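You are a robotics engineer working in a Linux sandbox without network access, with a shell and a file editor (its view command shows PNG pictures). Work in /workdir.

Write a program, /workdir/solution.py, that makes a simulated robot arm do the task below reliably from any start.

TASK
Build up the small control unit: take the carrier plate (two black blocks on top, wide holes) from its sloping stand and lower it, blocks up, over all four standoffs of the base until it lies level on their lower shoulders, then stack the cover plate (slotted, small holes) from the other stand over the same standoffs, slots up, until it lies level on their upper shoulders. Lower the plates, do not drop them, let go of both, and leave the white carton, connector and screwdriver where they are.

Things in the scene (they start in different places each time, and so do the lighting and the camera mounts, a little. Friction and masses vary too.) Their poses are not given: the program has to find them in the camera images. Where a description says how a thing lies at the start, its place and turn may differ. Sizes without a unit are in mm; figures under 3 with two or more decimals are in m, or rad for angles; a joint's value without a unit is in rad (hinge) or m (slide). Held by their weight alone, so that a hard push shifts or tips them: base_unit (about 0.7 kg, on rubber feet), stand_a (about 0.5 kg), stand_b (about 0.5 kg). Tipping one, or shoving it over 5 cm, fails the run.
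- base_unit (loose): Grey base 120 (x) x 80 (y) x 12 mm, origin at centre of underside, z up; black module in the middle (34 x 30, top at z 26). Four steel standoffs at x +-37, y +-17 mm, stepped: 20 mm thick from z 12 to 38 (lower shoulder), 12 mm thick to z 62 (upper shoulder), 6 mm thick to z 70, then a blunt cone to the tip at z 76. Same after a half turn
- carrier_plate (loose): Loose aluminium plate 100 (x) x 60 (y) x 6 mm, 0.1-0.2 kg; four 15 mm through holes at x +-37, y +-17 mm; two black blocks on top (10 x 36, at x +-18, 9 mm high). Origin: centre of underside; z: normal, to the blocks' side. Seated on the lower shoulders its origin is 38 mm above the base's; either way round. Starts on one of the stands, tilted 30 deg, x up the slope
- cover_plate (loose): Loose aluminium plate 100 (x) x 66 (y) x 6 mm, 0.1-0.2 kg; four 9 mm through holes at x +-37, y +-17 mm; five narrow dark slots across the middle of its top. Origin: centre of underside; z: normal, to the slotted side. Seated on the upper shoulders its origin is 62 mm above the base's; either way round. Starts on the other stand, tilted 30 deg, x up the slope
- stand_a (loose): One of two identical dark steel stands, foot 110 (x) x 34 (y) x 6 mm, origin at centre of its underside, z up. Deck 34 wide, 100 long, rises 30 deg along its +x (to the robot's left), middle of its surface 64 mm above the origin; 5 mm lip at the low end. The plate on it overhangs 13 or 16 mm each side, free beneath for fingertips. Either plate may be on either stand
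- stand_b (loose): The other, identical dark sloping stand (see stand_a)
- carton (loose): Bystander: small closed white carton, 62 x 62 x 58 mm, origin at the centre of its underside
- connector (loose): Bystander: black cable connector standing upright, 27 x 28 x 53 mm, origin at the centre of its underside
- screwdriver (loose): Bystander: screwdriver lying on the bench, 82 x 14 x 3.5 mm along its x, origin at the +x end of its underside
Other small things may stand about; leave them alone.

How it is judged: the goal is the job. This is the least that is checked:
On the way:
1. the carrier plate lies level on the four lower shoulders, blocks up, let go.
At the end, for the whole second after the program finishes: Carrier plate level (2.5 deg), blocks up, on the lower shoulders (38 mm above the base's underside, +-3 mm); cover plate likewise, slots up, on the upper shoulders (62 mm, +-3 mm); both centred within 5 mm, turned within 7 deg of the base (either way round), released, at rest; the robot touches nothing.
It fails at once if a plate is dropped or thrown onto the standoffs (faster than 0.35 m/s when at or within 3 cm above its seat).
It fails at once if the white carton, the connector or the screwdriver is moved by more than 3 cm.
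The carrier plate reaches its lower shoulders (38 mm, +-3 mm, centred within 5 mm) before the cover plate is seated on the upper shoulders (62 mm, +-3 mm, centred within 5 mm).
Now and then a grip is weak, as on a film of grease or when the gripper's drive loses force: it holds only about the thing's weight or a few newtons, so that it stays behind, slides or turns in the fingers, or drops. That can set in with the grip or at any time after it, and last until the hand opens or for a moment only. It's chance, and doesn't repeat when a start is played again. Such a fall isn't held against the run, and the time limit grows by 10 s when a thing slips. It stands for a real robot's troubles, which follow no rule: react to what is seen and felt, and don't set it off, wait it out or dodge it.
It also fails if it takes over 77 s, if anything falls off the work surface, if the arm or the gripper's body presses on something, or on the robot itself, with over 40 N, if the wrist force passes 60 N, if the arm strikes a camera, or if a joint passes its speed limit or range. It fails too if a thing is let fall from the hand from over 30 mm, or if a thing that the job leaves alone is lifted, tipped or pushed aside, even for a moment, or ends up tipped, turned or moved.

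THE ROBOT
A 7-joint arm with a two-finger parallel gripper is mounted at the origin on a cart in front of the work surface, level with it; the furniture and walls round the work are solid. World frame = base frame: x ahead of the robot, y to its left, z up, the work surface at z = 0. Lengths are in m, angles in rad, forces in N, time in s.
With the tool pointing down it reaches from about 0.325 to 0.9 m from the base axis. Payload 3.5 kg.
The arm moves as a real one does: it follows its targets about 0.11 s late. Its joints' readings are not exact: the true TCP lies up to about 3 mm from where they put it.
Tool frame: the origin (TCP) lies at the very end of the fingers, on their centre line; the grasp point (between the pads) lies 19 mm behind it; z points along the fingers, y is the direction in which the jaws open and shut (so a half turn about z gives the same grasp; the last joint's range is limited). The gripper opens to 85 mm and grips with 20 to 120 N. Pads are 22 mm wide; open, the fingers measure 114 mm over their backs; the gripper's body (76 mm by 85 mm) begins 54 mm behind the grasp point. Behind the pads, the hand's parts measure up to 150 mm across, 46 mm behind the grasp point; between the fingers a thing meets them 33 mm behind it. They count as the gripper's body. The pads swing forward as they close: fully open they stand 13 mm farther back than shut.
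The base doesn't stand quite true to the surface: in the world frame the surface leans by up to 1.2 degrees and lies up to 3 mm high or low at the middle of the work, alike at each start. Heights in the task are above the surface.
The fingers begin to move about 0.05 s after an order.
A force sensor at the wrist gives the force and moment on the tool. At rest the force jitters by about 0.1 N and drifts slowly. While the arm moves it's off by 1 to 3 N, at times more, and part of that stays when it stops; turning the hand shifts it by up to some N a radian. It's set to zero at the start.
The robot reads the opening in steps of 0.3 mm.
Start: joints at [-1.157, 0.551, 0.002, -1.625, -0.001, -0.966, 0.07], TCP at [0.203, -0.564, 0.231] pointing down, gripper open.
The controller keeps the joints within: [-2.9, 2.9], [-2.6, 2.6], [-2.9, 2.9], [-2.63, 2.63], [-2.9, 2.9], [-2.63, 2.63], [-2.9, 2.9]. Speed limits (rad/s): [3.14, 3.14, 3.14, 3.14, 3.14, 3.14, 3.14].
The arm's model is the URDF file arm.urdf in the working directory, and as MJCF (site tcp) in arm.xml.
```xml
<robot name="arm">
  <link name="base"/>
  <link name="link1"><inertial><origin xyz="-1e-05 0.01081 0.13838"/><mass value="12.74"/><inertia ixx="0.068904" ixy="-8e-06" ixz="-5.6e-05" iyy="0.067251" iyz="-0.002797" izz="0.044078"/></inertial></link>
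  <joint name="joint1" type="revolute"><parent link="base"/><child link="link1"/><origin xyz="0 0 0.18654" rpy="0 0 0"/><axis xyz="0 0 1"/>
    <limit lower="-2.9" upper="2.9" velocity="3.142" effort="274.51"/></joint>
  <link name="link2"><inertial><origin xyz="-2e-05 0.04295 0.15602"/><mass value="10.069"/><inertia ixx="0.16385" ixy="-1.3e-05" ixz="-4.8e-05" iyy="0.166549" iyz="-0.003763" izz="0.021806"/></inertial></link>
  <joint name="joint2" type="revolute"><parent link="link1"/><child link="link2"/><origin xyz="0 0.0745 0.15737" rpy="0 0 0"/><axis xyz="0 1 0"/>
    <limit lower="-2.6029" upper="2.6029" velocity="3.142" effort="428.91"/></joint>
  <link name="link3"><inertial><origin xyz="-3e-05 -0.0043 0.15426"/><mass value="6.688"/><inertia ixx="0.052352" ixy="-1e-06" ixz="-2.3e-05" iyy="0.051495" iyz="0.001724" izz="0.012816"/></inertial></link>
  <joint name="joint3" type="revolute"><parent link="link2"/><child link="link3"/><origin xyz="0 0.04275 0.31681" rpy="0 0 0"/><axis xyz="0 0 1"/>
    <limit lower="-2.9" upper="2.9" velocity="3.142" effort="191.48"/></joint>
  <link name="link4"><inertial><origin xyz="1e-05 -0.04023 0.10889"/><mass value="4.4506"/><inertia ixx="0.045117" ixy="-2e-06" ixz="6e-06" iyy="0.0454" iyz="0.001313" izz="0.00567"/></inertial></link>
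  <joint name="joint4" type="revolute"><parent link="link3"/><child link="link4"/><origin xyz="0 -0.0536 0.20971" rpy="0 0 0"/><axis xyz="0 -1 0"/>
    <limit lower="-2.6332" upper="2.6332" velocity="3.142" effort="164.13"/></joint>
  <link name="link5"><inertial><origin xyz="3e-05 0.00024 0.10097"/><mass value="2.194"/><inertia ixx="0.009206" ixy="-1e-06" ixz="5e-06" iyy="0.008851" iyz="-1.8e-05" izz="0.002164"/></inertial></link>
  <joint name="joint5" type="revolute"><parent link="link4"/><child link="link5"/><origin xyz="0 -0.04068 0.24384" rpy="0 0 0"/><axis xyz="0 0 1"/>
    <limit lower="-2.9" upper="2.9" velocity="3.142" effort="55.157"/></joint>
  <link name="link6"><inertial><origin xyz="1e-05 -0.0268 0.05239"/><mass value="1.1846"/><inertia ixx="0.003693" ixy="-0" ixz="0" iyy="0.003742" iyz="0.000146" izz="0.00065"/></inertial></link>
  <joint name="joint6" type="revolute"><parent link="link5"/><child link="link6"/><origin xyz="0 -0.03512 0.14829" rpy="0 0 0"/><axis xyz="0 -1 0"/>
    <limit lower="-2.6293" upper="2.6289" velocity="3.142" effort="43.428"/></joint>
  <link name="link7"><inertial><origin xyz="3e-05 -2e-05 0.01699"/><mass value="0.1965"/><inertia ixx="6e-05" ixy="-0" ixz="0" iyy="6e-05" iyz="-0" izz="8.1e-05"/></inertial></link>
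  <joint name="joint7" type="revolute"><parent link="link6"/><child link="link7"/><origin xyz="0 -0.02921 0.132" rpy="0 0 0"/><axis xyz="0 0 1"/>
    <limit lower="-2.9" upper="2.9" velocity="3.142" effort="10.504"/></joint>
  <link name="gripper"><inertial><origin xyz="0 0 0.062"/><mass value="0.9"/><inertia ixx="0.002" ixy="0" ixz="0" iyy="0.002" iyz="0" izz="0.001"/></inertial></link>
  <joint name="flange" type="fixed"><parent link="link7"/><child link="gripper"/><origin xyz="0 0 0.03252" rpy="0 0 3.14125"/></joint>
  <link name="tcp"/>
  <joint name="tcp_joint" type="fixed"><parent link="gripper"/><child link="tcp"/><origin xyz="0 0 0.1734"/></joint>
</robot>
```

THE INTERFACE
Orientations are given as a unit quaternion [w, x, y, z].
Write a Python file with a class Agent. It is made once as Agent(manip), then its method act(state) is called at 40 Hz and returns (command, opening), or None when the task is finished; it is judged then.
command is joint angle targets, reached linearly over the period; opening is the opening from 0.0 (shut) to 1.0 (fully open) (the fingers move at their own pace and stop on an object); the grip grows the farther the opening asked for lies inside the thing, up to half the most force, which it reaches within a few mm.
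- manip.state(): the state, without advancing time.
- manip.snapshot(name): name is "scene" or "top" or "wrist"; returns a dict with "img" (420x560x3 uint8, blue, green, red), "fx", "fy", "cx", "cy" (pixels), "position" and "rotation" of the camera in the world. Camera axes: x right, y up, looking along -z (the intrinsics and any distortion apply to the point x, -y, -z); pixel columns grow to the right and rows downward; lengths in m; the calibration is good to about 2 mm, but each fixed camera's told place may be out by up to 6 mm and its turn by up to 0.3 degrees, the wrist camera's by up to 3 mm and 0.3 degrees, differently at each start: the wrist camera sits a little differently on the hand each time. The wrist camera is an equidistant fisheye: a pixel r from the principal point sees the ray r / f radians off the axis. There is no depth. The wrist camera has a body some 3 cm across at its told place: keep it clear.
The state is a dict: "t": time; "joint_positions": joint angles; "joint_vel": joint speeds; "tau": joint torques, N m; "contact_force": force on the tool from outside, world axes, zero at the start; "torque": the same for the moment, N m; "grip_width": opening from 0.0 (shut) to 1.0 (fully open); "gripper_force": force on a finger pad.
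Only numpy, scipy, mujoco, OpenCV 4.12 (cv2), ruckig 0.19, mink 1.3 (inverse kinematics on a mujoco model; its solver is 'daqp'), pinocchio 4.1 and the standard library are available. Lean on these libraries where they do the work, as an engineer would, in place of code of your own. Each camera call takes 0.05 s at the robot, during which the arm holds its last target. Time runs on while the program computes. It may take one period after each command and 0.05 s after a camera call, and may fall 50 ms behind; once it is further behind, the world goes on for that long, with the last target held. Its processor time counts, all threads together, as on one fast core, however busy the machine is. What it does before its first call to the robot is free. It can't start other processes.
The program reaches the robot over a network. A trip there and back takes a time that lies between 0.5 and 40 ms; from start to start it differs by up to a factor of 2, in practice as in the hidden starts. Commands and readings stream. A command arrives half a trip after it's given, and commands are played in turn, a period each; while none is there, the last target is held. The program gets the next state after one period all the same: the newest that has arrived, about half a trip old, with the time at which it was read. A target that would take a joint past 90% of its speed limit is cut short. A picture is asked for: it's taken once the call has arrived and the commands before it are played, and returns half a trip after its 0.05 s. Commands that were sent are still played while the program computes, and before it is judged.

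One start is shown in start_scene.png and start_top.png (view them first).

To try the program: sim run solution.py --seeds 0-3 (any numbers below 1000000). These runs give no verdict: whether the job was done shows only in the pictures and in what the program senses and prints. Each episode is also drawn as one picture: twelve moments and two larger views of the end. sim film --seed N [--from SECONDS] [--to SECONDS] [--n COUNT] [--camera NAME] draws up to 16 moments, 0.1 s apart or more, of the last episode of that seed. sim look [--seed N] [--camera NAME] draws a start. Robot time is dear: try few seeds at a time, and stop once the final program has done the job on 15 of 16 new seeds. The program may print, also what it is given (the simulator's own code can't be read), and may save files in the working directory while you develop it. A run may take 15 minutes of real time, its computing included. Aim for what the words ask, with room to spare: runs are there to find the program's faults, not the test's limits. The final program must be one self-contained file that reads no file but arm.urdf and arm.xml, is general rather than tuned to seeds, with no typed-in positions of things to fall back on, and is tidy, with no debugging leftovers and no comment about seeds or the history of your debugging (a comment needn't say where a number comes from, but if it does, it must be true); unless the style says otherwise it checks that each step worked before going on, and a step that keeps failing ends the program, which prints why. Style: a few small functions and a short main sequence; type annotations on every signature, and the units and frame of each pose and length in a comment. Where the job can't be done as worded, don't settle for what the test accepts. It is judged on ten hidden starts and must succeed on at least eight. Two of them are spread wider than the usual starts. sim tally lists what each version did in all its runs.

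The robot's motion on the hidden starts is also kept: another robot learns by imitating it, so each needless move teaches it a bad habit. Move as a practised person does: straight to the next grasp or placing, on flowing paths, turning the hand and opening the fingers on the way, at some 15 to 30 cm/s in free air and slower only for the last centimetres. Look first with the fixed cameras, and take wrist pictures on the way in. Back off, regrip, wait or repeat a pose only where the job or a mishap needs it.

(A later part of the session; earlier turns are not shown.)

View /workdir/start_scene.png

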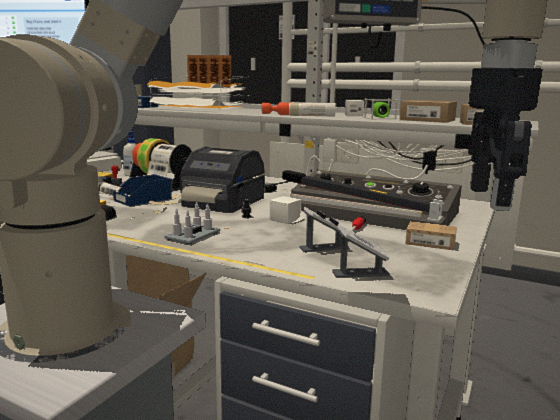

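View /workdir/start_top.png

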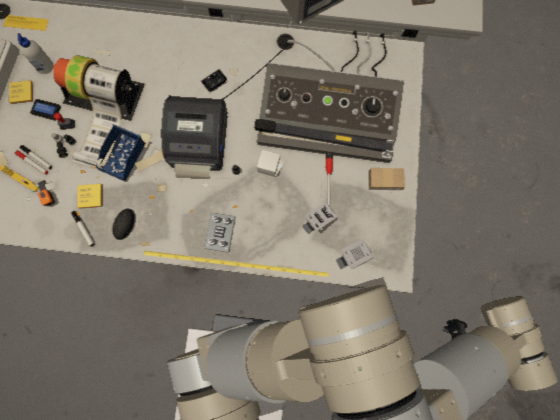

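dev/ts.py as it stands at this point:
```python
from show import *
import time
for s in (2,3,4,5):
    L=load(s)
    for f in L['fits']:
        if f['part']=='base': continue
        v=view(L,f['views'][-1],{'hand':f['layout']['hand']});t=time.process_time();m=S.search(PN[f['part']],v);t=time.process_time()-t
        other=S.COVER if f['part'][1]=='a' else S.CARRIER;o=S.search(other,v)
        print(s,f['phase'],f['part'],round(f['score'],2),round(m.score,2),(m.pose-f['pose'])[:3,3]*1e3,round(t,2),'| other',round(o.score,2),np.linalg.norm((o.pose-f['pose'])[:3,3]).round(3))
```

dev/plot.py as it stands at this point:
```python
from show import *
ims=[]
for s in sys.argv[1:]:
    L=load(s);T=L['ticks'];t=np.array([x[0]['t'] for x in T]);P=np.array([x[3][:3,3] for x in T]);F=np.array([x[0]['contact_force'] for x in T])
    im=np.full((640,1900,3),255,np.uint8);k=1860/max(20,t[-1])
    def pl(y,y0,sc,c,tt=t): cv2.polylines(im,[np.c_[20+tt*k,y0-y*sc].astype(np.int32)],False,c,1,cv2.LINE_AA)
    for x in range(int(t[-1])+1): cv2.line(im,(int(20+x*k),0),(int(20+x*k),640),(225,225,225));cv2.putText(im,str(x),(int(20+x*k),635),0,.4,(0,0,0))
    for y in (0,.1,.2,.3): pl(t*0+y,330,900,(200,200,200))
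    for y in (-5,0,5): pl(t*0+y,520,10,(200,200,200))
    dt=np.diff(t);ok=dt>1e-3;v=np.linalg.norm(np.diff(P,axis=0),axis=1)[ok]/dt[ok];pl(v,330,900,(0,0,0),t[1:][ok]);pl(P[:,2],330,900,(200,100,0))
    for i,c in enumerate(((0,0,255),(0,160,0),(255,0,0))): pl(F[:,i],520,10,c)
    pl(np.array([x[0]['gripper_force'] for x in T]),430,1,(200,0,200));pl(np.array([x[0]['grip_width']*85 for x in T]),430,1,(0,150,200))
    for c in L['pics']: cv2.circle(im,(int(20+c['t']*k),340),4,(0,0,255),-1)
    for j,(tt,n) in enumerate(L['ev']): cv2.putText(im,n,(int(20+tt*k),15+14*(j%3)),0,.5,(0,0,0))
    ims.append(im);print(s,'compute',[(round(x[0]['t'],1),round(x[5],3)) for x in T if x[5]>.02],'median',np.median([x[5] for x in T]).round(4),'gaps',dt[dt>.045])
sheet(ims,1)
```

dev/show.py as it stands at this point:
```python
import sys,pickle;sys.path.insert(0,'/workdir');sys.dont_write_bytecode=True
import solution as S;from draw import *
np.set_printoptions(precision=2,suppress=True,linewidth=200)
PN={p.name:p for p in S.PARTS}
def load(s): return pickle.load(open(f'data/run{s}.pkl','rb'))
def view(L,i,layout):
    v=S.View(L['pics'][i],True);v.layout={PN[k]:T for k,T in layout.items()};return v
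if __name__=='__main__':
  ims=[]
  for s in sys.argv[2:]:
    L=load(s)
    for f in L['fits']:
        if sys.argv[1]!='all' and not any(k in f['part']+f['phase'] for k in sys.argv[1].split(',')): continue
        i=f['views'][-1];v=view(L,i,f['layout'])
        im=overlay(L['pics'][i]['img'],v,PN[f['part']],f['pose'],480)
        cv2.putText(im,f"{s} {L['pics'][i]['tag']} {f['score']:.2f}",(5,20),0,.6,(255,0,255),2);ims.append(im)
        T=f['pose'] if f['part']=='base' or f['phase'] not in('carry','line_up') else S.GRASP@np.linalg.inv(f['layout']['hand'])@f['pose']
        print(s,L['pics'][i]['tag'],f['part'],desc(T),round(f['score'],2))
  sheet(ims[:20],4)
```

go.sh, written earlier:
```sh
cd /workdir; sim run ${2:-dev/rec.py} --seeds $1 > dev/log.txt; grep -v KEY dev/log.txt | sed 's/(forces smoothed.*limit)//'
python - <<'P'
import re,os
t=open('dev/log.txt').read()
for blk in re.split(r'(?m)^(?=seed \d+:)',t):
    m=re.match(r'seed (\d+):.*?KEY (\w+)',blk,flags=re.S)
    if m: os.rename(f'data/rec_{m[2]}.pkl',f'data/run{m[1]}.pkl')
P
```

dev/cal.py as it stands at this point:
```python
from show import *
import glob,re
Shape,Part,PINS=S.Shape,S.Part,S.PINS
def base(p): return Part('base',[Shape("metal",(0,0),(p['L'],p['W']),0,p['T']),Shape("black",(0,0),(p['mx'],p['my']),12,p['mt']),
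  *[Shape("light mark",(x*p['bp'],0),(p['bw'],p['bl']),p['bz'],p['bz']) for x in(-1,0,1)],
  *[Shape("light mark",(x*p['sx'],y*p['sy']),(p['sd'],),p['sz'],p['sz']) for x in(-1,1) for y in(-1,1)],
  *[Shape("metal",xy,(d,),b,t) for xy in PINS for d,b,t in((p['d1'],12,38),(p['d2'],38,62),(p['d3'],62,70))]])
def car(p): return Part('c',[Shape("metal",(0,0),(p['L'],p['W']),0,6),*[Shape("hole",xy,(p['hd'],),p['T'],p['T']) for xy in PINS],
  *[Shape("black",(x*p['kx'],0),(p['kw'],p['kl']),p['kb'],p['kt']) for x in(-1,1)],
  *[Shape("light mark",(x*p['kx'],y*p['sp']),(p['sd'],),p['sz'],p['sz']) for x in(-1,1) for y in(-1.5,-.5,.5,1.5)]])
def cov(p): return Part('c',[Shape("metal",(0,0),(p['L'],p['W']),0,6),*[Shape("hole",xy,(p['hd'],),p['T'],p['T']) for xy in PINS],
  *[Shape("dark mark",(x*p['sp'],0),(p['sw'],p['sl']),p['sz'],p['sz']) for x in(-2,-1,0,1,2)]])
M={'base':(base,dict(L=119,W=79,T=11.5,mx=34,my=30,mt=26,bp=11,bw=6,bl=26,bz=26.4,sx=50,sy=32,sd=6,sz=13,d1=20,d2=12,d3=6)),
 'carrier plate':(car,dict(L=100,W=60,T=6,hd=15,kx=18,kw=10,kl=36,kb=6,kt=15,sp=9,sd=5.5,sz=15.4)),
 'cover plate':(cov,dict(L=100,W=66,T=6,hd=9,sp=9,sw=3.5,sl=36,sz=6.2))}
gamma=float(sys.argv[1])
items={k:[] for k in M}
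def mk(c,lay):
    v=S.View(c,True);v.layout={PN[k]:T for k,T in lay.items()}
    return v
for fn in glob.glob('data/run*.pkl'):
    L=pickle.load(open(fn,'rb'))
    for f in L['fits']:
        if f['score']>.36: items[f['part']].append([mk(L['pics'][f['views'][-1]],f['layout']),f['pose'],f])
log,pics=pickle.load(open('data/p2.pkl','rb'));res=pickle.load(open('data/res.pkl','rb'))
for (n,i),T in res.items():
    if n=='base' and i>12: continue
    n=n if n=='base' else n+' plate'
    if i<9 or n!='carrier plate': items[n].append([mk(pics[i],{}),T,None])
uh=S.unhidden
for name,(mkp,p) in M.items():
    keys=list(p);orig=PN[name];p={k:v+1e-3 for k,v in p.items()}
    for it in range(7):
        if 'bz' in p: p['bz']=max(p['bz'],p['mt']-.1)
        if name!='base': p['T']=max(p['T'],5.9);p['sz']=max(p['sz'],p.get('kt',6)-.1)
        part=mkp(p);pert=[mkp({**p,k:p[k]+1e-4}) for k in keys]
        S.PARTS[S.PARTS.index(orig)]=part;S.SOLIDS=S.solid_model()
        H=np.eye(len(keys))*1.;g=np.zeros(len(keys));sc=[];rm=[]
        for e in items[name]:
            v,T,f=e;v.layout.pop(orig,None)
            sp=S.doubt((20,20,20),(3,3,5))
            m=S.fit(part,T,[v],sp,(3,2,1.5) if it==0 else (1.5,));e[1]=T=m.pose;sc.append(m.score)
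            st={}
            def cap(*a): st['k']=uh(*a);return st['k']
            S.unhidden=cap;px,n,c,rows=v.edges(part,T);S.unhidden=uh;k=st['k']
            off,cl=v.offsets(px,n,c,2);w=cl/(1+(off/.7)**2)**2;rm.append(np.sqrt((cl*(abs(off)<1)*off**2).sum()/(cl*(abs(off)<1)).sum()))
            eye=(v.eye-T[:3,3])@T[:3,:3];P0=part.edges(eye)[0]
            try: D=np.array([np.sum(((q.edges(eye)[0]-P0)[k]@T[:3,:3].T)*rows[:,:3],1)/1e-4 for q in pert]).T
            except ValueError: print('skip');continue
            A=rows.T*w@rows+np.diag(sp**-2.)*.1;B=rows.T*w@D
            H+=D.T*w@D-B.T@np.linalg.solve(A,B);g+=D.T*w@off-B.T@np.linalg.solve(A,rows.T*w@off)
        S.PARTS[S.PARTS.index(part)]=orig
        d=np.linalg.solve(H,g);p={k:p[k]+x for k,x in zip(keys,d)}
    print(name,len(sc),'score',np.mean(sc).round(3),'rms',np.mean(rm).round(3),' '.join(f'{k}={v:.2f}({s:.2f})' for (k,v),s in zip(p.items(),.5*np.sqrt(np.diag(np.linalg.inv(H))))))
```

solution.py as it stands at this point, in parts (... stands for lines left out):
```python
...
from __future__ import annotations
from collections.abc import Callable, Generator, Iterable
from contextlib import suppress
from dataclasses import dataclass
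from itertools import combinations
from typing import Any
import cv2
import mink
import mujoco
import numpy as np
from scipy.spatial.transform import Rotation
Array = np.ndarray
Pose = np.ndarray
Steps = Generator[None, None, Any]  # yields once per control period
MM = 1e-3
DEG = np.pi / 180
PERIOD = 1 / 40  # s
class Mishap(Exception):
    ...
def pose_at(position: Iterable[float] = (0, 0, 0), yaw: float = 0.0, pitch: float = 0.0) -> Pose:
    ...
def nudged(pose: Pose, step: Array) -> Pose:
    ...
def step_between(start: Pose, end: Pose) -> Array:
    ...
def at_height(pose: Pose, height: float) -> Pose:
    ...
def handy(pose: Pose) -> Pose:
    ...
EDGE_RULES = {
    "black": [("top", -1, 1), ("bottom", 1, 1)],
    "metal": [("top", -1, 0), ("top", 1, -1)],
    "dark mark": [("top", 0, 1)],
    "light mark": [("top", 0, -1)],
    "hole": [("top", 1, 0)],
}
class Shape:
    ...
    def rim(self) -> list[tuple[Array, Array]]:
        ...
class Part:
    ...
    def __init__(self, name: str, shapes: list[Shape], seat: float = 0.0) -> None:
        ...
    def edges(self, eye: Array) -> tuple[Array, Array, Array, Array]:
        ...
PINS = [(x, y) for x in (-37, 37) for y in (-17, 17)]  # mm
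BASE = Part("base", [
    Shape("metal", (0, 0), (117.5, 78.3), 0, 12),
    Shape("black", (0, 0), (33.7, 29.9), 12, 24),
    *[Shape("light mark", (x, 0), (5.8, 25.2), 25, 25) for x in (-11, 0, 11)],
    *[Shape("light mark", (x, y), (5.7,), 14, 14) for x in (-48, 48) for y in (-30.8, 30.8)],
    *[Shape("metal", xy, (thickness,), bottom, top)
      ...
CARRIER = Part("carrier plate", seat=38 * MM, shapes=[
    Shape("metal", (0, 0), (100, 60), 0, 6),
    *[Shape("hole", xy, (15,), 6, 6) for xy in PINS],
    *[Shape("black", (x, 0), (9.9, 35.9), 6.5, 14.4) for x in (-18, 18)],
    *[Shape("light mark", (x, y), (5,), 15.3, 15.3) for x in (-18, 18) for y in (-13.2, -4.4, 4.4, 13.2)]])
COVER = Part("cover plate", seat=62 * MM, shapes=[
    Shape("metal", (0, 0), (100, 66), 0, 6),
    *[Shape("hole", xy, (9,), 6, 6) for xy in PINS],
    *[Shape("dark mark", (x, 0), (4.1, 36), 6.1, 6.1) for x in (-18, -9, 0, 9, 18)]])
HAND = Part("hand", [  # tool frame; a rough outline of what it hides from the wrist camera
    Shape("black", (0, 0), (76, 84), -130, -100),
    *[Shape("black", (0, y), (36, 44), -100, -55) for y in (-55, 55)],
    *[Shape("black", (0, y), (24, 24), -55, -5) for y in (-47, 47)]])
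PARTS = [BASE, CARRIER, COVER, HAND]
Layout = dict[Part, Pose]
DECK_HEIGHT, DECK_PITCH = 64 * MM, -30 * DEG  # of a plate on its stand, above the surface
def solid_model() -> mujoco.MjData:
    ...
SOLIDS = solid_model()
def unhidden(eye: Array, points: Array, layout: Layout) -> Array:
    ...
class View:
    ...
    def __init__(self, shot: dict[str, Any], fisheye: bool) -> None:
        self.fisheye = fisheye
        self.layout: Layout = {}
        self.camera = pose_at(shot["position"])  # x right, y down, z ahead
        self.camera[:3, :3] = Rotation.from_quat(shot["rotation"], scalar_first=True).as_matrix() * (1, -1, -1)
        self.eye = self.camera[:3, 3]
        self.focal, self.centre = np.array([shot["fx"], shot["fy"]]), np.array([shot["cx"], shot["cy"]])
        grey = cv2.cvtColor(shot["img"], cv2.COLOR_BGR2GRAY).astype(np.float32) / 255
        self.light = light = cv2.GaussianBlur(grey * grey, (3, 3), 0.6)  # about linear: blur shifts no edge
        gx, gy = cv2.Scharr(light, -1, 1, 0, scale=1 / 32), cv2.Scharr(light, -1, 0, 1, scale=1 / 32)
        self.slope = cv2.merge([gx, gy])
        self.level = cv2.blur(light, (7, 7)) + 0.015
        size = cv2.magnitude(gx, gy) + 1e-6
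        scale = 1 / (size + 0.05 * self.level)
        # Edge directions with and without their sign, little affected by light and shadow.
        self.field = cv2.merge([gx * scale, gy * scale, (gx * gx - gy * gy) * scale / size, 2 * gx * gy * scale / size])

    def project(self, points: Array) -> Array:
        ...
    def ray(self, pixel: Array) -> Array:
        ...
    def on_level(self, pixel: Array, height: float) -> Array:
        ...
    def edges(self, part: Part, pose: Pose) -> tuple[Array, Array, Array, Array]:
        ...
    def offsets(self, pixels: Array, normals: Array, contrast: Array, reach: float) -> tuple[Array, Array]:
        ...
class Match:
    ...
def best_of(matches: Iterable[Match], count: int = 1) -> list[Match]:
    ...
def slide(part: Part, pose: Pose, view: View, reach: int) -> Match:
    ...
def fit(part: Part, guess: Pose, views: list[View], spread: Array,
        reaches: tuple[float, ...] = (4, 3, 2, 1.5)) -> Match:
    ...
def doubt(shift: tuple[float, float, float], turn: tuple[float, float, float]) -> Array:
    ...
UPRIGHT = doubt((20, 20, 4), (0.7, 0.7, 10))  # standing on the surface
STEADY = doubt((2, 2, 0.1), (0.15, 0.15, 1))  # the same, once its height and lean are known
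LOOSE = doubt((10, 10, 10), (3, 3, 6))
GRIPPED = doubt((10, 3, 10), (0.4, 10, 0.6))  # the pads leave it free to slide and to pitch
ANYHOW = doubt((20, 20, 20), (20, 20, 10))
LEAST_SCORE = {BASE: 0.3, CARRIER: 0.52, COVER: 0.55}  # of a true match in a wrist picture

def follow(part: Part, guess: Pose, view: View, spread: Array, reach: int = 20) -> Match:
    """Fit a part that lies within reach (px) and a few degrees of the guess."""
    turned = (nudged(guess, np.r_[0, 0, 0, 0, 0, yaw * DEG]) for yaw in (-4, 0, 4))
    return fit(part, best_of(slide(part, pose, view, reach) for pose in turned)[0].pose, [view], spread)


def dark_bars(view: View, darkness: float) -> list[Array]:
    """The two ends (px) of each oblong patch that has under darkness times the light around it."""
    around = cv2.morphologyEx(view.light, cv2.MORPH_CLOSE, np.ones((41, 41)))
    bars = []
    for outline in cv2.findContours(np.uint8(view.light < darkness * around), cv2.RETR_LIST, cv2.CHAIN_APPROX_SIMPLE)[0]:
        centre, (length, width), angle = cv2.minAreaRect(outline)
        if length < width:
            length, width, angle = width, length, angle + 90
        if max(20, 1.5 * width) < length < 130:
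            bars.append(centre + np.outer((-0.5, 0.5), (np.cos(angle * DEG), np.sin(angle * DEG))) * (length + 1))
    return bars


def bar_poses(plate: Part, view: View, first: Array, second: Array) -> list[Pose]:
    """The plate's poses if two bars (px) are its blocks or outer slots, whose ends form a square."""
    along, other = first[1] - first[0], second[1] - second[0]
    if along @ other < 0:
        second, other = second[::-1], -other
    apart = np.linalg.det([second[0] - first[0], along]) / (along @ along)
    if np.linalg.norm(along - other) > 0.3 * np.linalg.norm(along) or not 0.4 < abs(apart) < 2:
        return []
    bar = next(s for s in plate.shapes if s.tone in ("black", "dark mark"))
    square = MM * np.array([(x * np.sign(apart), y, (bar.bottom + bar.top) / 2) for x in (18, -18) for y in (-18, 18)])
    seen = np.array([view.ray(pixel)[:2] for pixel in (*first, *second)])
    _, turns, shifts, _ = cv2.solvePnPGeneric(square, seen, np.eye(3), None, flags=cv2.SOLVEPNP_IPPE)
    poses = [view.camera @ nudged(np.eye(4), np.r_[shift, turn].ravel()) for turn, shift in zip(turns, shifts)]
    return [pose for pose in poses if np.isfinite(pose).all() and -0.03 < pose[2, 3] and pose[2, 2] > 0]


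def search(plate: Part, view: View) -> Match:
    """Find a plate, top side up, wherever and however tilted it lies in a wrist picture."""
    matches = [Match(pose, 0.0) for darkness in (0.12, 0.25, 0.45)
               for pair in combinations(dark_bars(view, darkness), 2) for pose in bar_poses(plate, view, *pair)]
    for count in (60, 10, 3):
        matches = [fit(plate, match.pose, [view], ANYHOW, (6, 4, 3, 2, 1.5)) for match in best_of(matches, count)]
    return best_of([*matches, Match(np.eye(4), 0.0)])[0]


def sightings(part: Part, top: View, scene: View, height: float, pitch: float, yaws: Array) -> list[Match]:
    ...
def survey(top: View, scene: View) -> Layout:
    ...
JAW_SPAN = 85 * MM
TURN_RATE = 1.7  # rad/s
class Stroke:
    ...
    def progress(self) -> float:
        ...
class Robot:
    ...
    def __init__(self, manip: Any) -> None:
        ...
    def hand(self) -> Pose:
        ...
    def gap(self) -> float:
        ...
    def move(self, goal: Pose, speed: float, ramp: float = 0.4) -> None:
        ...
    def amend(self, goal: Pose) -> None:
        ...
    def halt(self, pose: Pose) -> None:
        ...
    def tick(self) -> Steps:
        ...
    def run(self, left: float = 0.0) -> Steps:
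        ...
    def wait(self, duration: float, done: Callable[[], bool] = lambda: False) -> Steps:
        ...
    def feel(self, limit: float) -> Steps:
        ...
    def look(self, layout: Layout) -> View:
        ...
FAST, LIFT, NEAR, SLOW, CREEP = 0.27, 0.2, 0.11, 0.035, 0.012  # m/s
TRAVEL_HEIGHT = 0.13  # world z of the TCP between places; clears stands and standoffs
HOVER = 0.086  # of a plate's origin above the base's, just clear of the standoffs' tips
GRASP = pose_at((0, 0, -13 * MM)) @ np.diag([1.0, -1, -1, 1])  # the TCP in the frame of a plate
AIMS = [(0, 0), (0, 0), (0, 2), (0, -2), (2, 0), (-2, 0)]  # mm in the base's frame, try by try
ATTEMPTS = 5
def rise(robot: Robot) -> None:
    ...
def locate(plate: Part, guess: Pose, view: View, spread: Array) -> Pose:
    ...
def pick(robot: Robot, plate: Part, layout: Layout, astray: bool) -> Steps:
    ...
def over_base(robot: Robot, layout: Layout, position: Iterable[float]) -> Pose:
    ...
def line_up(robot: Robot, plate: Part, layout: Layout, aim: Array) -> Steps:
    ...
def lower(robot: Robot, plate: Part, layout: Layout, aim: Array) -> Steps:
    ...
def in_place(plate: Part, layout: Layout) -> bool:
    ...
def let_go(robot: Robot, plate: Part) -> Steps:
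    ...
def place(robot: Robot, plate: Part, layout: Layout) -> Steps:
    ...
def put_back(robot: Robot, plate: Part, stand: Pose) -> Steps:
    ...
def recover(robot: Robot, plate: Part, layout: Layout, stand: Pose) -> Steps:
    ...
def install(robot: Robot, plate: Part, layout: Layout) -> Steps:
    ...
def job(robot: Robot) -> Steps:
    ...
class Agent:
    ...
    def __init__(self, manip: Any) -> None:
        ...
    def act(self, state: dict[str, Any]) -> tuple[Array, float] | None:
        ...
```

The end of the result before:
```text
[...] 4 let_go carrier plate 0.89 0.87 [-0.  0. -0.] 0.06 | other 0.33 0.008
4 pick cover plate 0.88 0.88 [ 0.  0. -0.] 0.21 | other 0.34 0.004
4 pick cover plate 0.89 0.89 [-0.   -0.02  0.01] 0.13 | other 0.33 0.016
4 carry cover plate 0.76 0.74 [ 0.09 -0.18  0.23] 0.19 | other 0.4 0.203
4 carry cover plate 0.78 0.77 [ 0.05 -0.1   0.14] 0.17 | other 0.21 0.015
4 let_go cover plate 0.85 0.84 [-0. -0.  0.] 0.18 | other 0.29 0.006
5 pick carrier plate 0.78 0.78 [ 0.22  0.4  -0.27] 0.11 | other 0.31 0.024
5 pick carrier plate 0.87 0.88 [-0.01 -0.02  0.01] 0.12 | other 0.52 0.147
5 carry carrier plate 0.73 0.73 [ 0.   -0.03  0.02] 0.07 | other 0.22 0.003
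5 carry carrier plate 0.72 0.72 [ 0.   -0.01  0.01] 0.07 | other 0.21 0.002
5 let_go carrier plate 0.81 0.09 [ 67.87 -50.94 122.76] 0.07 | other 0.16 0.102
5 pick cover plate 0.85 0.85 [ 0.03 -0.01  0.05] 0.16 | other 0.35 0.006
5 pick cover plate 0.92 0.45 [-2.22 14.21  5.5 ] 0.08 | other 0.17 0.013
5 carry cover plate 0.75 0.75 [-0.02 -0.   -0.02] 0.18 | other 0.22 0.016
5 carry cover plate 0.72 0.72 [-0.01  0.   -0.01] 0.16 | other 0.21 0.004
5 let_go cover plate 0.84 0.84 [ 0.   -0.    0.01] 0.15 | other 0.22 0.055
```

```bash
cd /workdir; python - <<'E'
s=open('solution.py').read()
i=s.index('def dark_bars');j=s.index('def bar_poses')
s=s[:i]+'''def dark_bars(view: View) -> list[Array]:
    """The two ends (px) of each dark oblong patch in a picture."""
    finder = cv2.MSER_create(delta=3, min_area=40, max_area=3500, max_variation=0.5)
    finder.setPass2Only(True)
    bars: list[Array] = []
    for patch in finder.detectRegions(255 - view.grey)[0]:
        centre, (length, width), angle = cv2.minAreaRect(patch)
        if length < width:
            length, width, angle = width, length, angle + 90
        ends = centre + np.outer((-0.5, 0.5), (np.cos(angle * DEG), np.sin(angle * DEG))) * (length + 1)
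        is_bar = max(20, 1.4 * width) < length < 130 and len(patch) > 0.5 * length * width
        if is_bar and all(np.abs(ends - bar).max() > 3 for bar in bars):
            bars.append(ends)
    return bars


'''+s[j:]
s=s.replace('''    matches = [Match(pose, 0.0) for darkness in (0.12, 0.25, 0.45)
               for pair in combinations(dark_bars(view, darkness), 2) for pose in bar_poses(plate, view, *pair)]
    for count in (60, 10, 3):
''','''    poses = [pose for pair in combinations(dark_bars(view), 2) for pose in bar_poses(plate, view, *pair)]
    matches = [slide(plate, pose, view, 3) for pose in poses]
    for count in (30, 8, 3):
''')
s=s.replace('''        grey = cv2.cvtColor(shot["img"], cv2.COLOR_BGR2GRAY).astype(np.float32) / 255
        self.light = light = cv2.GaussianBlur(grey * grey, (3, 3), 0.6)  # about linear: blur shifts no edge
''','''        self.grey = cv2.cvtColor(shot["img"], cv2.COLOR_BGR2GRAY)
        light = cv2.GaussianBlur(np.float32(self.grey / 255) ** 2, (3, 3), 0.6)  # about linear: blur shifts no edge
''')
open('solution.py','w').write(s)
E
python dev/ts.py
```

```text
2 pick carrier plate 0.89 0.89 [-0.02 -0.01  0.  ] 0.14 | other 0.34 0.002
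2 pick carrier plate 0.87 0.87 [-0.   -0.01  0.  ] 0.22 | other 0.38 0.018
2 carry carrier plate 0.69 0.69 [-0.    0.01 -0.01] 0.15 | other 0.28 0.005
2 carry carrier plate 0.72 0.72 [ 0.    0.01 -0.01] 0.12 | other 0.26 0.002
2 let_go carrier plate 0.76 0.76 [ 0.01 -0.    0.01] 0.1 | other 0.31 0.004
2 pick cover plate 0.73 0.72 [ 0.01  0.01 -0.03] 0.69 | other 0.27 0.246
2 pick cover plate 0.75 0.75 [ 0.01  0.01 -0.01] 0.39 | other 0.28 0.008
2 carry cover plate 0.74 0.74 [ 0.03 -0.08  0.09] 0.18 | other 0.27 0.013
2 carry cover plate 0.78 0.0 [ 42.27 -18.84  43.97] 0.03 | other 0.3 0.065
2 let_go cover plate 0.83 0.83 [ 0.   -0.    0.01] 0.22 | other 0.32 0.018
3 pick carrier plate 0.86 0.86 [ 0.01  0.07 -0.05] 0.21 | other 0.34 0.003
3 pick carrier plate 0.86 0.86 [ 0.   -0.01  0.01] 0.4 | other 0.37 0.014
3 carry carrier plate 0.72 0.71 [ 0.05 -0.09  0.06] 0.15 | other 0.21 0.006
3 carry carrier plate 0.73 0.73 [ 0.   -0.06  0.03] 0.11 | other 0.17 0.006
3 let_go carrier plate 0.74 0.72 [0.01 0.   0.01] 0.05 | other 0.35 0.01
3 pick cover plate 0.81 0.82 [-0.01  0.   -0.01] 0.39 | other 0.32 0.005
3 pick cover plate 0.78 0.78 [ 0.01 -0.02  0.02] 0.41 | other 0.34 0.023
3 carry cover plate 0.73 0.73 [ 0.02 -0.01  0.03] 0.19 | other 0.19 0.009
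3 carry cover plate 0.71 0.7 [ 0.04 -0.03  0.05] 0.52 | other 0.29 0.012
3 let_go cover plate 0.73 0.73 [ 0. -0.  0.] 0.15 | other 0.21 0.015
4 pick carrier plate 0.94 0.94 [ 0.05  0.15 -0.12] 0.33 | other 0.34 0.015
4 pick carrier plate 0.95 0.94 [ 0. -0.  0.] 0.41 | other 0.93 0.217
4 carry carrier plate 0.75 0.2 [  83.14   44.1  -156.58] 0.13 | other 0.18 0.054
4 carry carrier plate 0.76 0.18 [ 38.53 -17.33  10.71] 0.26 | other 0.14 0.05
4 let_go carrier plate 0.89 0.87 [-0.  0. -0.] 0.08 | other 0.36 0.013
4 pick cover plate 0.88 0.88 [ 0.  0. -0.] 0.38 | other 0.36 0.007
4 pick cover plate 0.89 0.89 [-0.   -0.01  0.  ] 0.16 | other 0.3 0.006
4 carry cover plate 0.76 0.74 [ 0.09 -0.18  0.23] 0.22 | other 0.21 0.004
4 carry cover plate 0.78 0.77 [ 0.05 -0.1   0.15] 0.38 | other 0.24 0.007
4 let_go cover plate 0.85 0.84 [-0. -0.  0.] 0.35 | other 0.29 0.006
5 pick carrier plate 0.78 0.78 [ 0.22  0.4  -0.27] 0.36 | other 0.38 0.024
5 pick carrier plate 0.87 0.88 [-0.01 -0.01  0.01] 0.2 | other 0.42 0.118
5 carry carrier plate 0.73 0.73 [ 0.   -0.03  0.02] 0.24 | other 0.26 0.008
5 carry carrier plate 0.72 0.72 [ 0.   -0.01  0.01] 0.09 | other 0.21 0.002
5 let_go carrier plate 0.81 0.79 [ 0. -0. -0.] 0.37 | other 0.28 0.005
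5 pick cover plate 0.85 0.85 [ 0.03 -0.01  0.05] 0.28 | other 0.32 0.007
5 pick cover plate 0.92 0.92 [ 0. -0.  0.] 0.36 | other 0.4 0.105
5 carry cover plate 0.75 0.75 [-0.01 -0.   -0.01] 0.34 | other 0.22 0.004
5 carry cover plate 0.72 0.72 [-0.01  0.   -0.01] 0.69 | other 0.22 0.015
5 let_go cover plate 0.84 0.84 [ 0.   -0.    0.01] 0.53 | other 0.21 0.016
```

```bash
cd /workdir; bash dev/go.sh 6-11; python dev/plot.py 6 7
```

View /workdir/dev/a.png

```text
seed 6: ran (20.75 s, 1.05 s of it while the program computed)
  peaks : {'wrist_N': 12.27, 'joint_speed': 0.3}
  printed:
    0.1:pick 5.1:line_up 7.8:lower 9.7:let_go 9.8:pick 14.0:line_up 17.0:lower 18.5:let_go end 19.4
    scores car0.92 car0.76 bas0.73 car0.75 bas0.71 car0.79 cov0.91 cov0.81 bas0.59 cov0.79 bas0.58 cov0.86
seed 7: ran (20.77 s, 1.01 s of it while the program computed)
  peaks : {'wrist_N': 11.3, 'joint_speed': 0.27}
  printed:
    0.1:pick 4.1:line_up 7.7:lower 9.8:let_go 9.9:pick 14.1:line_up 17.0:lower 18.5:let_go end 19.4
    scores car0.88 car0.75 bas0.61 car0.75 bas0.58 car0.79 cov0.92 cov0.77 bas0.39 cov0.78 bas0.43 cov0.85
seed 8: ran (29.72 s, 1.13 s of it while the program computed)
  peaks : {'wrist_N': 14.26, 'joint_speed': 0.36}
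  printed:
    Trouble with the cover plate: the base is not where it was seen.
    0.1:pick 5.0:line_up 7.6:lower 9.4:let_go 9.6:pick 13.6:line_up 16.3:MISHAP the base is not where it was seen 16.3:recover 16.3:put_back 19.7:let_go 20.0:pick 23.4:line_up 26.0:lower 27.4:let_go end 28.4
    scores car0.91 car0.76 bas0.71 car0.77 bas0.69 car0.81 cov0.90 cov0.80 bas0.38 cov0.79 bas0.28 cov0.86 cov0.90 cov0.79 bas0.49 cov0.80 bas0.53 cov0.86
seed 9: ran (20.33 s, 1.01 s of it while the program computed)
  peaks : {'wrist_N': 10.47, 'joint_speed': 0.3}
  printed:
    0.1:pick 4.7:line_up 7.0:lower 9.0:let_go 9.1:pick 13.6:line_up 16.6:lower 18.0:let_go end 19.0
    scores car0.91 car0.74 bas0.64 car0.75 bas0.60 car0.84 cov0.88 cov0.78 bas0.42 cov0.77 bas0.34 cov0.83
seed 10: ran (18.06 s, 1.0 s of it while the program computed)
  peaks : {'wrist_N': 13.77, 'joint_speed': 0.37}
  printed:
    0.1:pick 4.6:line_up 6.9:lower 8.9:let_go 9.1:pick 12.2:line_up 14.3:lower 15.7:let_go end 16.7
    scores car0.88 car0.76 bas0.63 car0.76 bas0.62 car0.79 cov0.93 cov0.76 bas0.42 cov0.75 bas0.38 cov0.82
seed 11: ran (21.46 s, 1.02 s of it while the program computed)
  peaks : {'wrist_N': 10.45, 'joint_speed': 0.29}
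  printed:
    0.1:pick 4.8:line_up 7.3:lower 9.3:let_go 9.4:pick 14.2:line_up 17.7:lower 19.1:let_go end 20.1
    scores car0.83 car0.77 bas0.63 car0.77 bas0.57 car0.81 cov0.92 cov0.77 bas0.32 cov0.80 bas0.31 cov0.83
seed 6 drawn, picture: /workdir/pics/film_25_6.png
seed 7 drawn, picture: /workdir/pics/film_25_7.png
seed 8 drawn, picture: /workdir/pics/film_25_8.png
seed 9 drawn, picture: /workdir/pics/film_25_9.png
seed 10 drawn, picture: /workdir/pics/film_25_10.png
seed 11 drawn, picture: /workdir/pics/film_25_11.png
6 run
6 compute [(0.1, 1.049), (3.7, 0.022), (7.3, 0.045), (7.8, 0.032), (9.8, 0.026), (12.7, 0.022), (16.5, 0.041), (17.0, 0.033), (18.6, 0.029)] median 0.0 gaps [1.2  0.09 0.09 0.08 0.09 0.09 0.08 0.09 0.08]
7 compute [(0.1, 1.024), (2.7, 0.023), (7.2, 0.045), (7.7, 0.036), (9.9, 0.024), (12.7, 0.023), (16.5, 0.045), (17.0, 0.038), (18.6, 0.026)] median 0.0 gaps [1.17 0.09 0.09 0.09 0.08 0.09 0.09 0.09 0.09]
```

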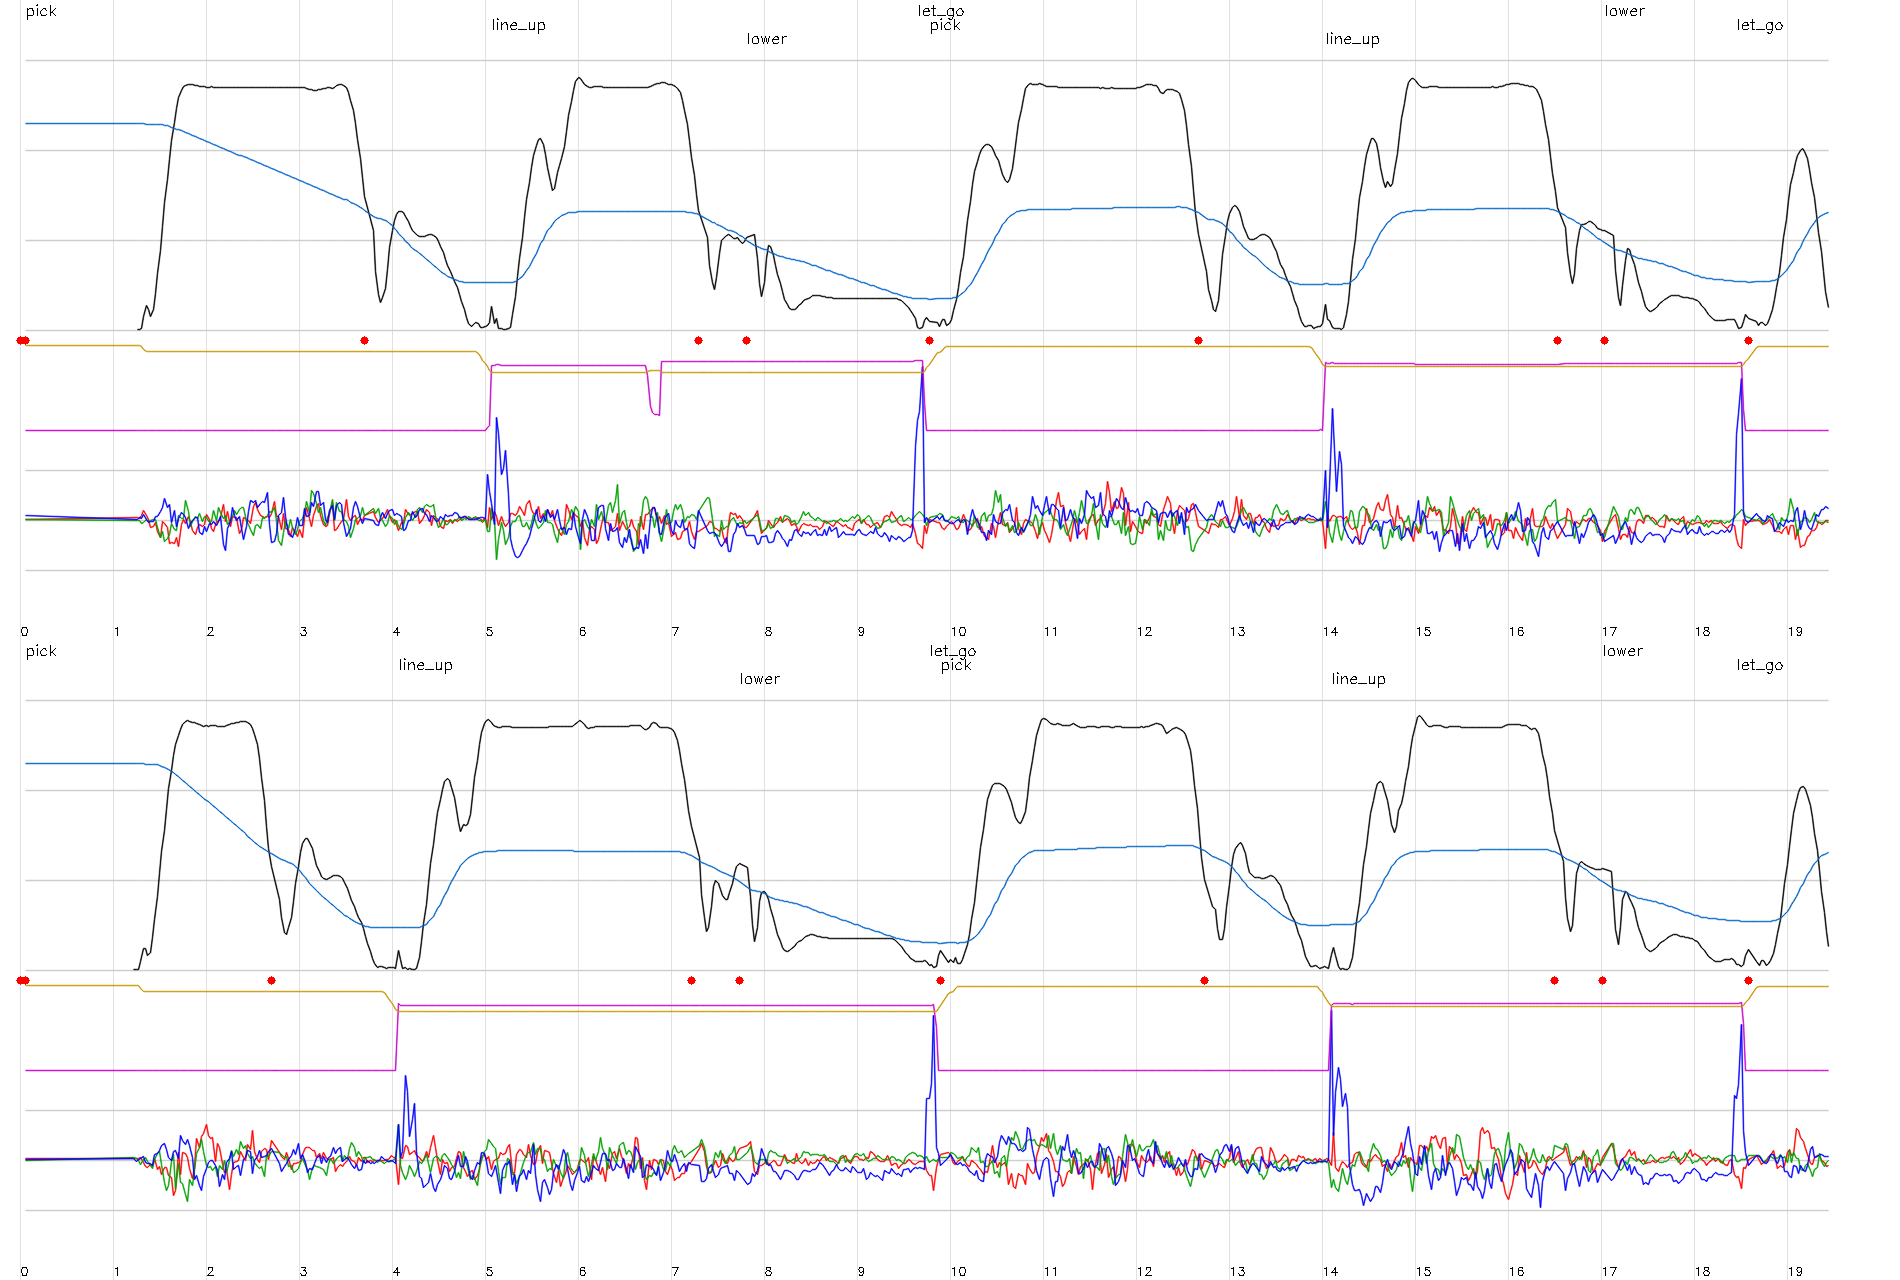

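```bash
cd /workdir; python dev/show.py base 7 8 9 11 | head -30
```

View /workdir/dev/a.png

```text
7 line_up 7.2 base [493.5 280.9   4. ] ypr [-14.62  -0.29   0.61] 0.61
7 line_up 7.7 base [493.3 281.2   3.5] ypr [-14.5   -0.19   0.71] 0.58
7 line_up 16.5 base [493.9 281.7   4.6] ypr [-15.43  -0.21   0.75] 0.39
7 line_up 17.0 base [493.2 281.9   4.5] ypr [-15.24  -0.12   0.81] 0.43
8 line_up 7.1 base [453.7 154.4  -1.8] ypr [14.09  0.07  0.73] 0.71
8 line_up 7.6 base [453.8 154.3  -1.1] ypr [14.02 -0.08  0.98] 0.69
8 line_up 15.7 base [455.9 154.6   2.1] ypr [14.13 -0.08  0.98] 0.38
8 line_up 16.3 base [455.9 154.7   2.1] ypr [14.27 -0.03  0.96] 0.28
8 line_up 25.5 base [453.5 154.    2.1] ypr [14.1  -0.01  0.99] 0.49
8 line_up 26.0 base [453.6 154.1   2.1] ypr [13.9   0.08  1.02] 0.53
9 line_up 6.4 base [574.8  92.    1.8] ypr [13.63 -0.73  0.38] 0.64
9 line_up 7.0 base [574.9  92.    1.9] ypr [13.68 -1.02  0.42] 0.6
9 line_up 16.1 base [575.3  93.1   2.4] ypr [12.82 -1.06  0.46] 0.42
9 line_up 16.6 base [574.9  92.9   2.4] ypr [12.69 -1.12  0.51] 0.34
11 line_up 6.8 base [546.2 204.8   0.8] ypr [-24.93  -0.27   0.15] 0.63
11 line_up 7.3 base [546.1 205.1   0.4] ypr [-24.97   0.08   0.4 ] 0.57
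11 line_up 17.2 base [546.7 205.9   2.1] ypr [-25.31   0.08   0.41] 0.32
11 line_up 17.7 base [546.3 206.    2.1] ypr [-25.06   0.11   0.45] 0.31
```

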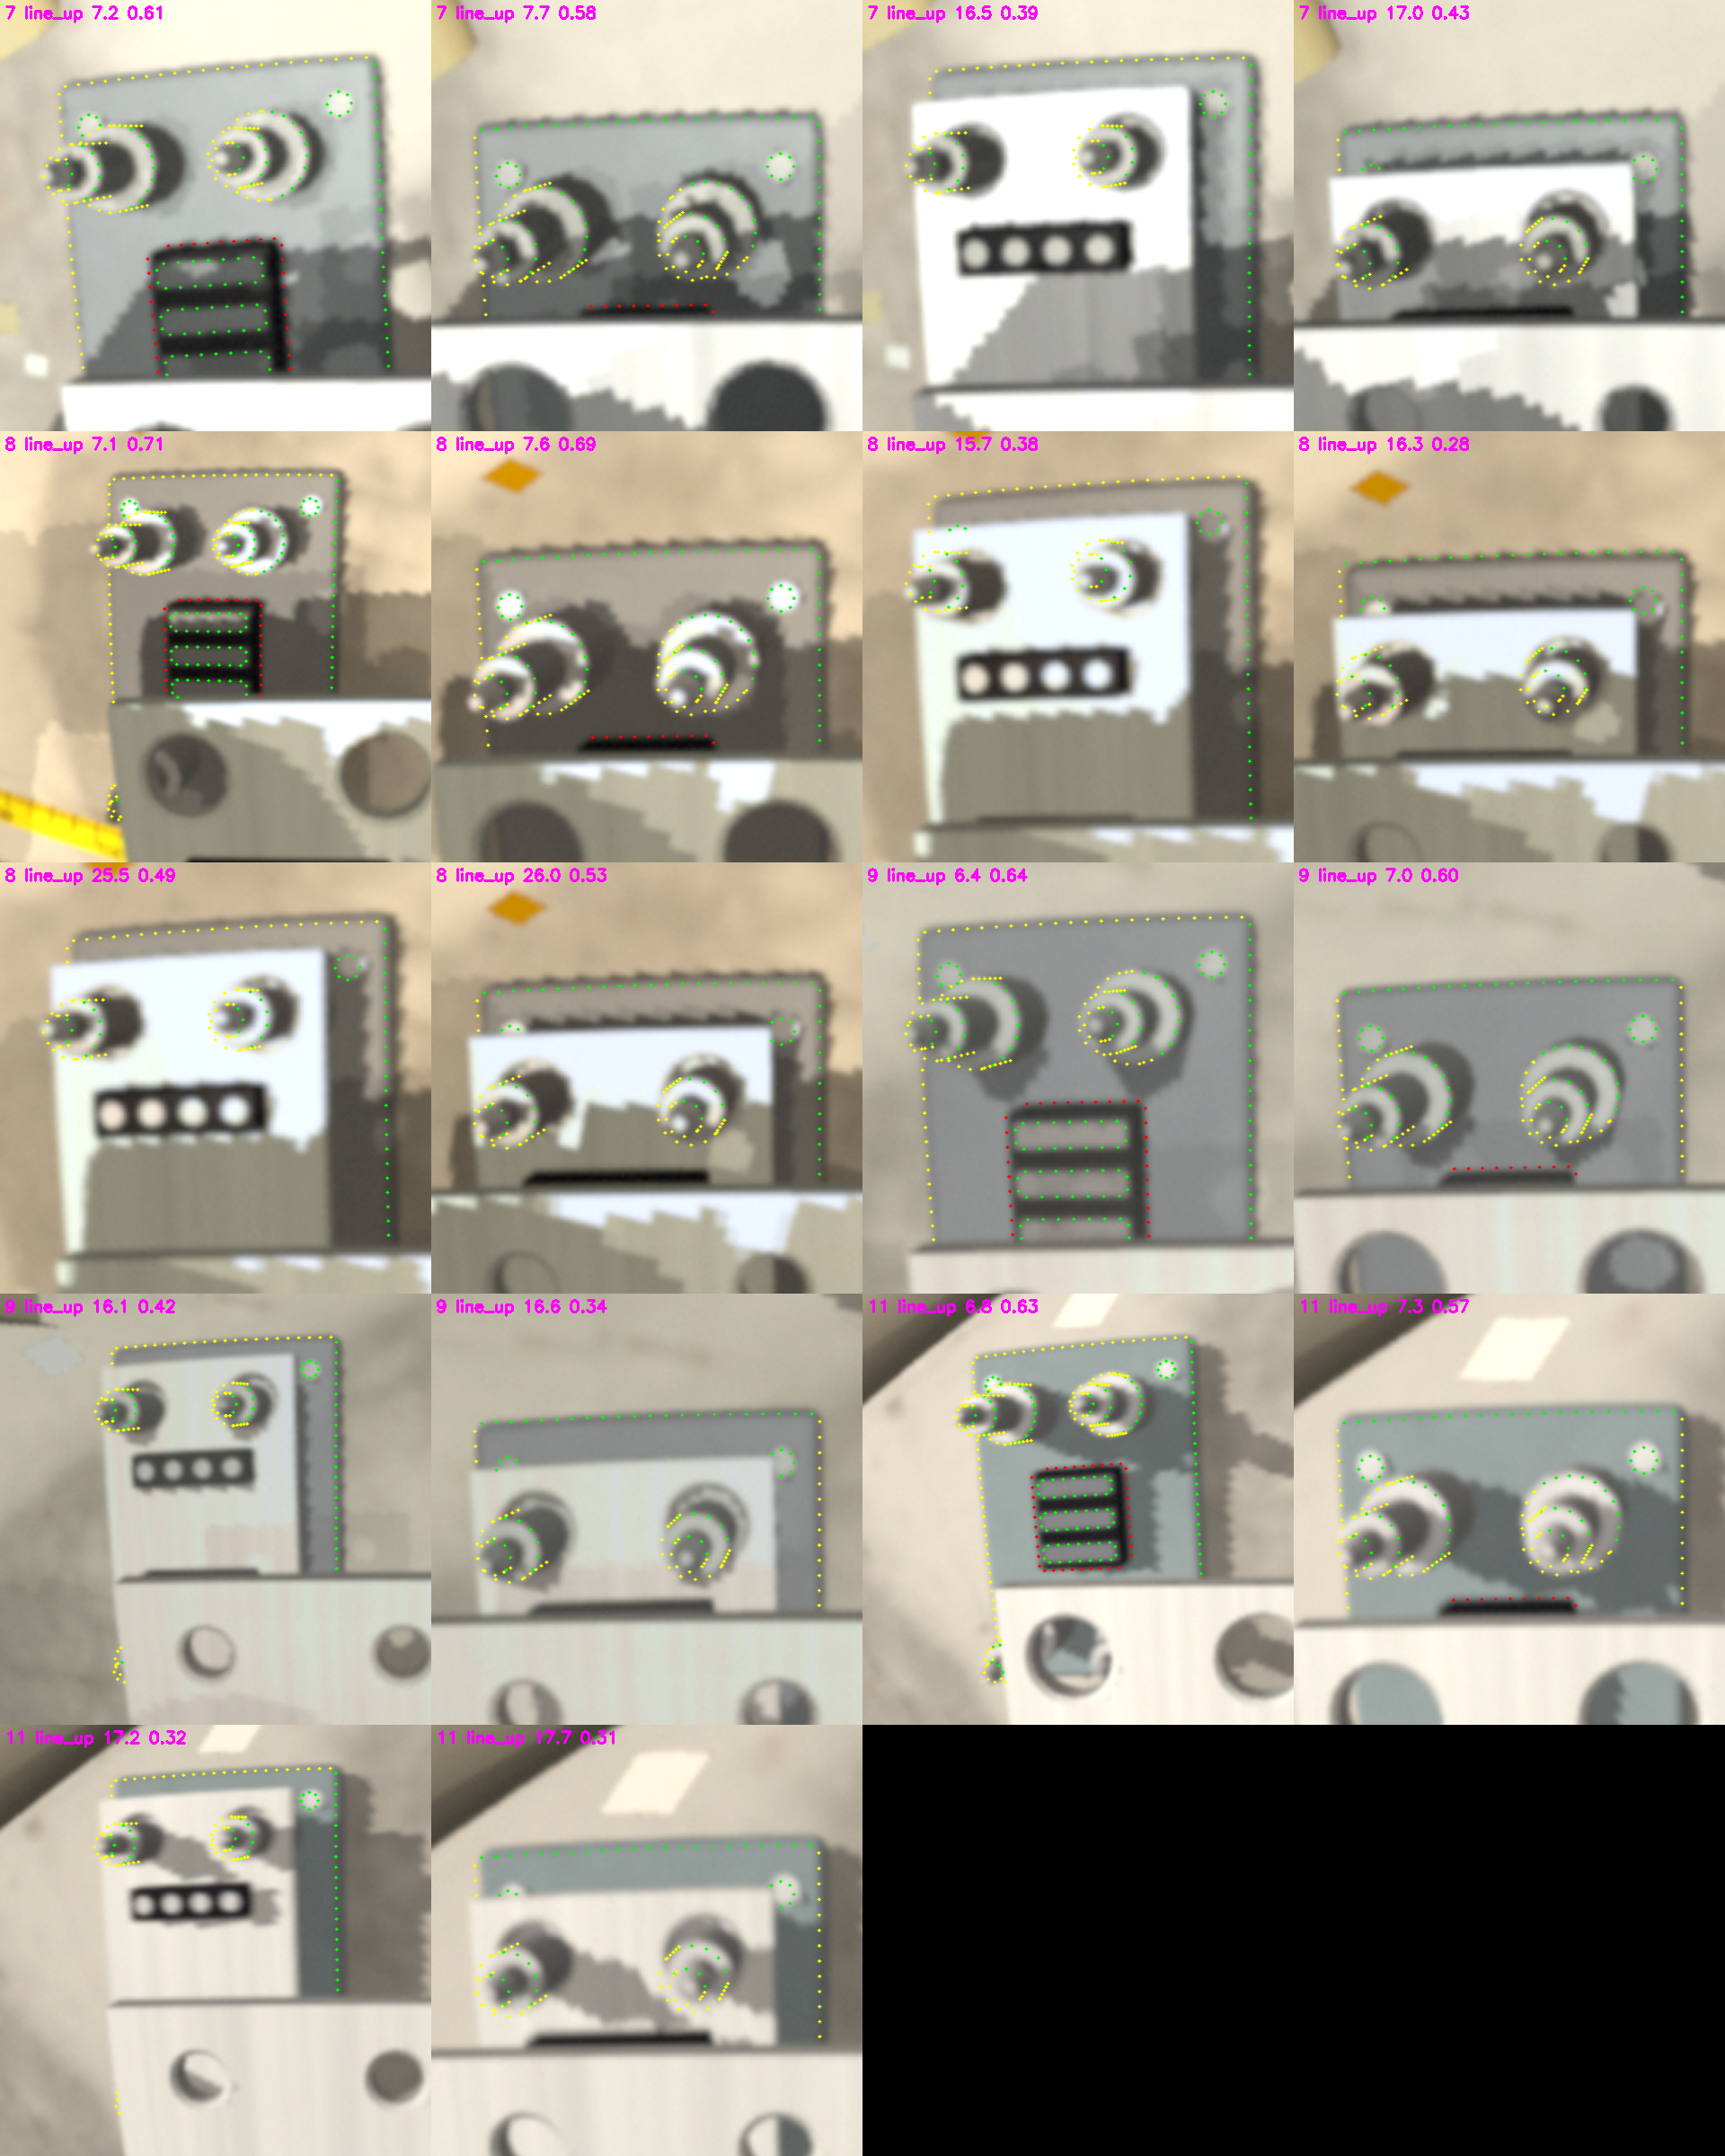

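```bash
cd /workdir; python - <<'E'
s=open('dev/cal.py').read()
i=s.index("for fn in glob");j=s.index("uh=S.unh")
s=s[:i]+'''for sd in range(2,12):
    L=load(sd);F=L['fits'];k=[i for i,f in enumerate(F) if f['phase']=='let_go'][0];z=F[k]['pose'][2,3]-.038
    for f in F[:k]:
        if f['part']=='base':
            v=mk(L['pics'][f['views'][-1]],f['layout']);T=f['pose'].copy();T[:3,3]=v.on_level(v.project(T[:3,3]+[0,0,.02]),z+.02)-[0,0,.02]
            items['base'].append([v,T,f])
M={'base':(base,dict(L=117.5,W=78.3,T=12,mx=33.7,my=29.9,mt=24,bp=11,bw=5.8,bl=25.2,bz=25,sx=48,sy=30.8,sd=5.7,sz=14,d1=19.3,d2=11.7,d3=6))}
'''+s[j:]
s=s.replace("S.doubt((20,20,20),(3,3,5))","S.doubt((20,20,.05),(1,1,5))").replace("sp**-2.)*.1","sp**-2.)")
open('dev/cal2.py','w').write(s)
E
python dev/cal2.py 1
```

```text
base 20 score 0.648 rms 0.383 L=115.47(0.08) W=77.38(0.08) T=14.09(0.17) mx=33.53(0.28) my=30.06(0.25) mt=24.47(0.34) bp=10.97(0.03) bw=5.81(0.05) bl=25.19(0.11) bz=24.67(0.15) sx=47.96(0.05) sy=30.59(0.04) sd=5.78(0.05) sz=15.13(0.20) d1=18.87(0.03) d2=11.35(0.03) d3=5.91(0.04)
```

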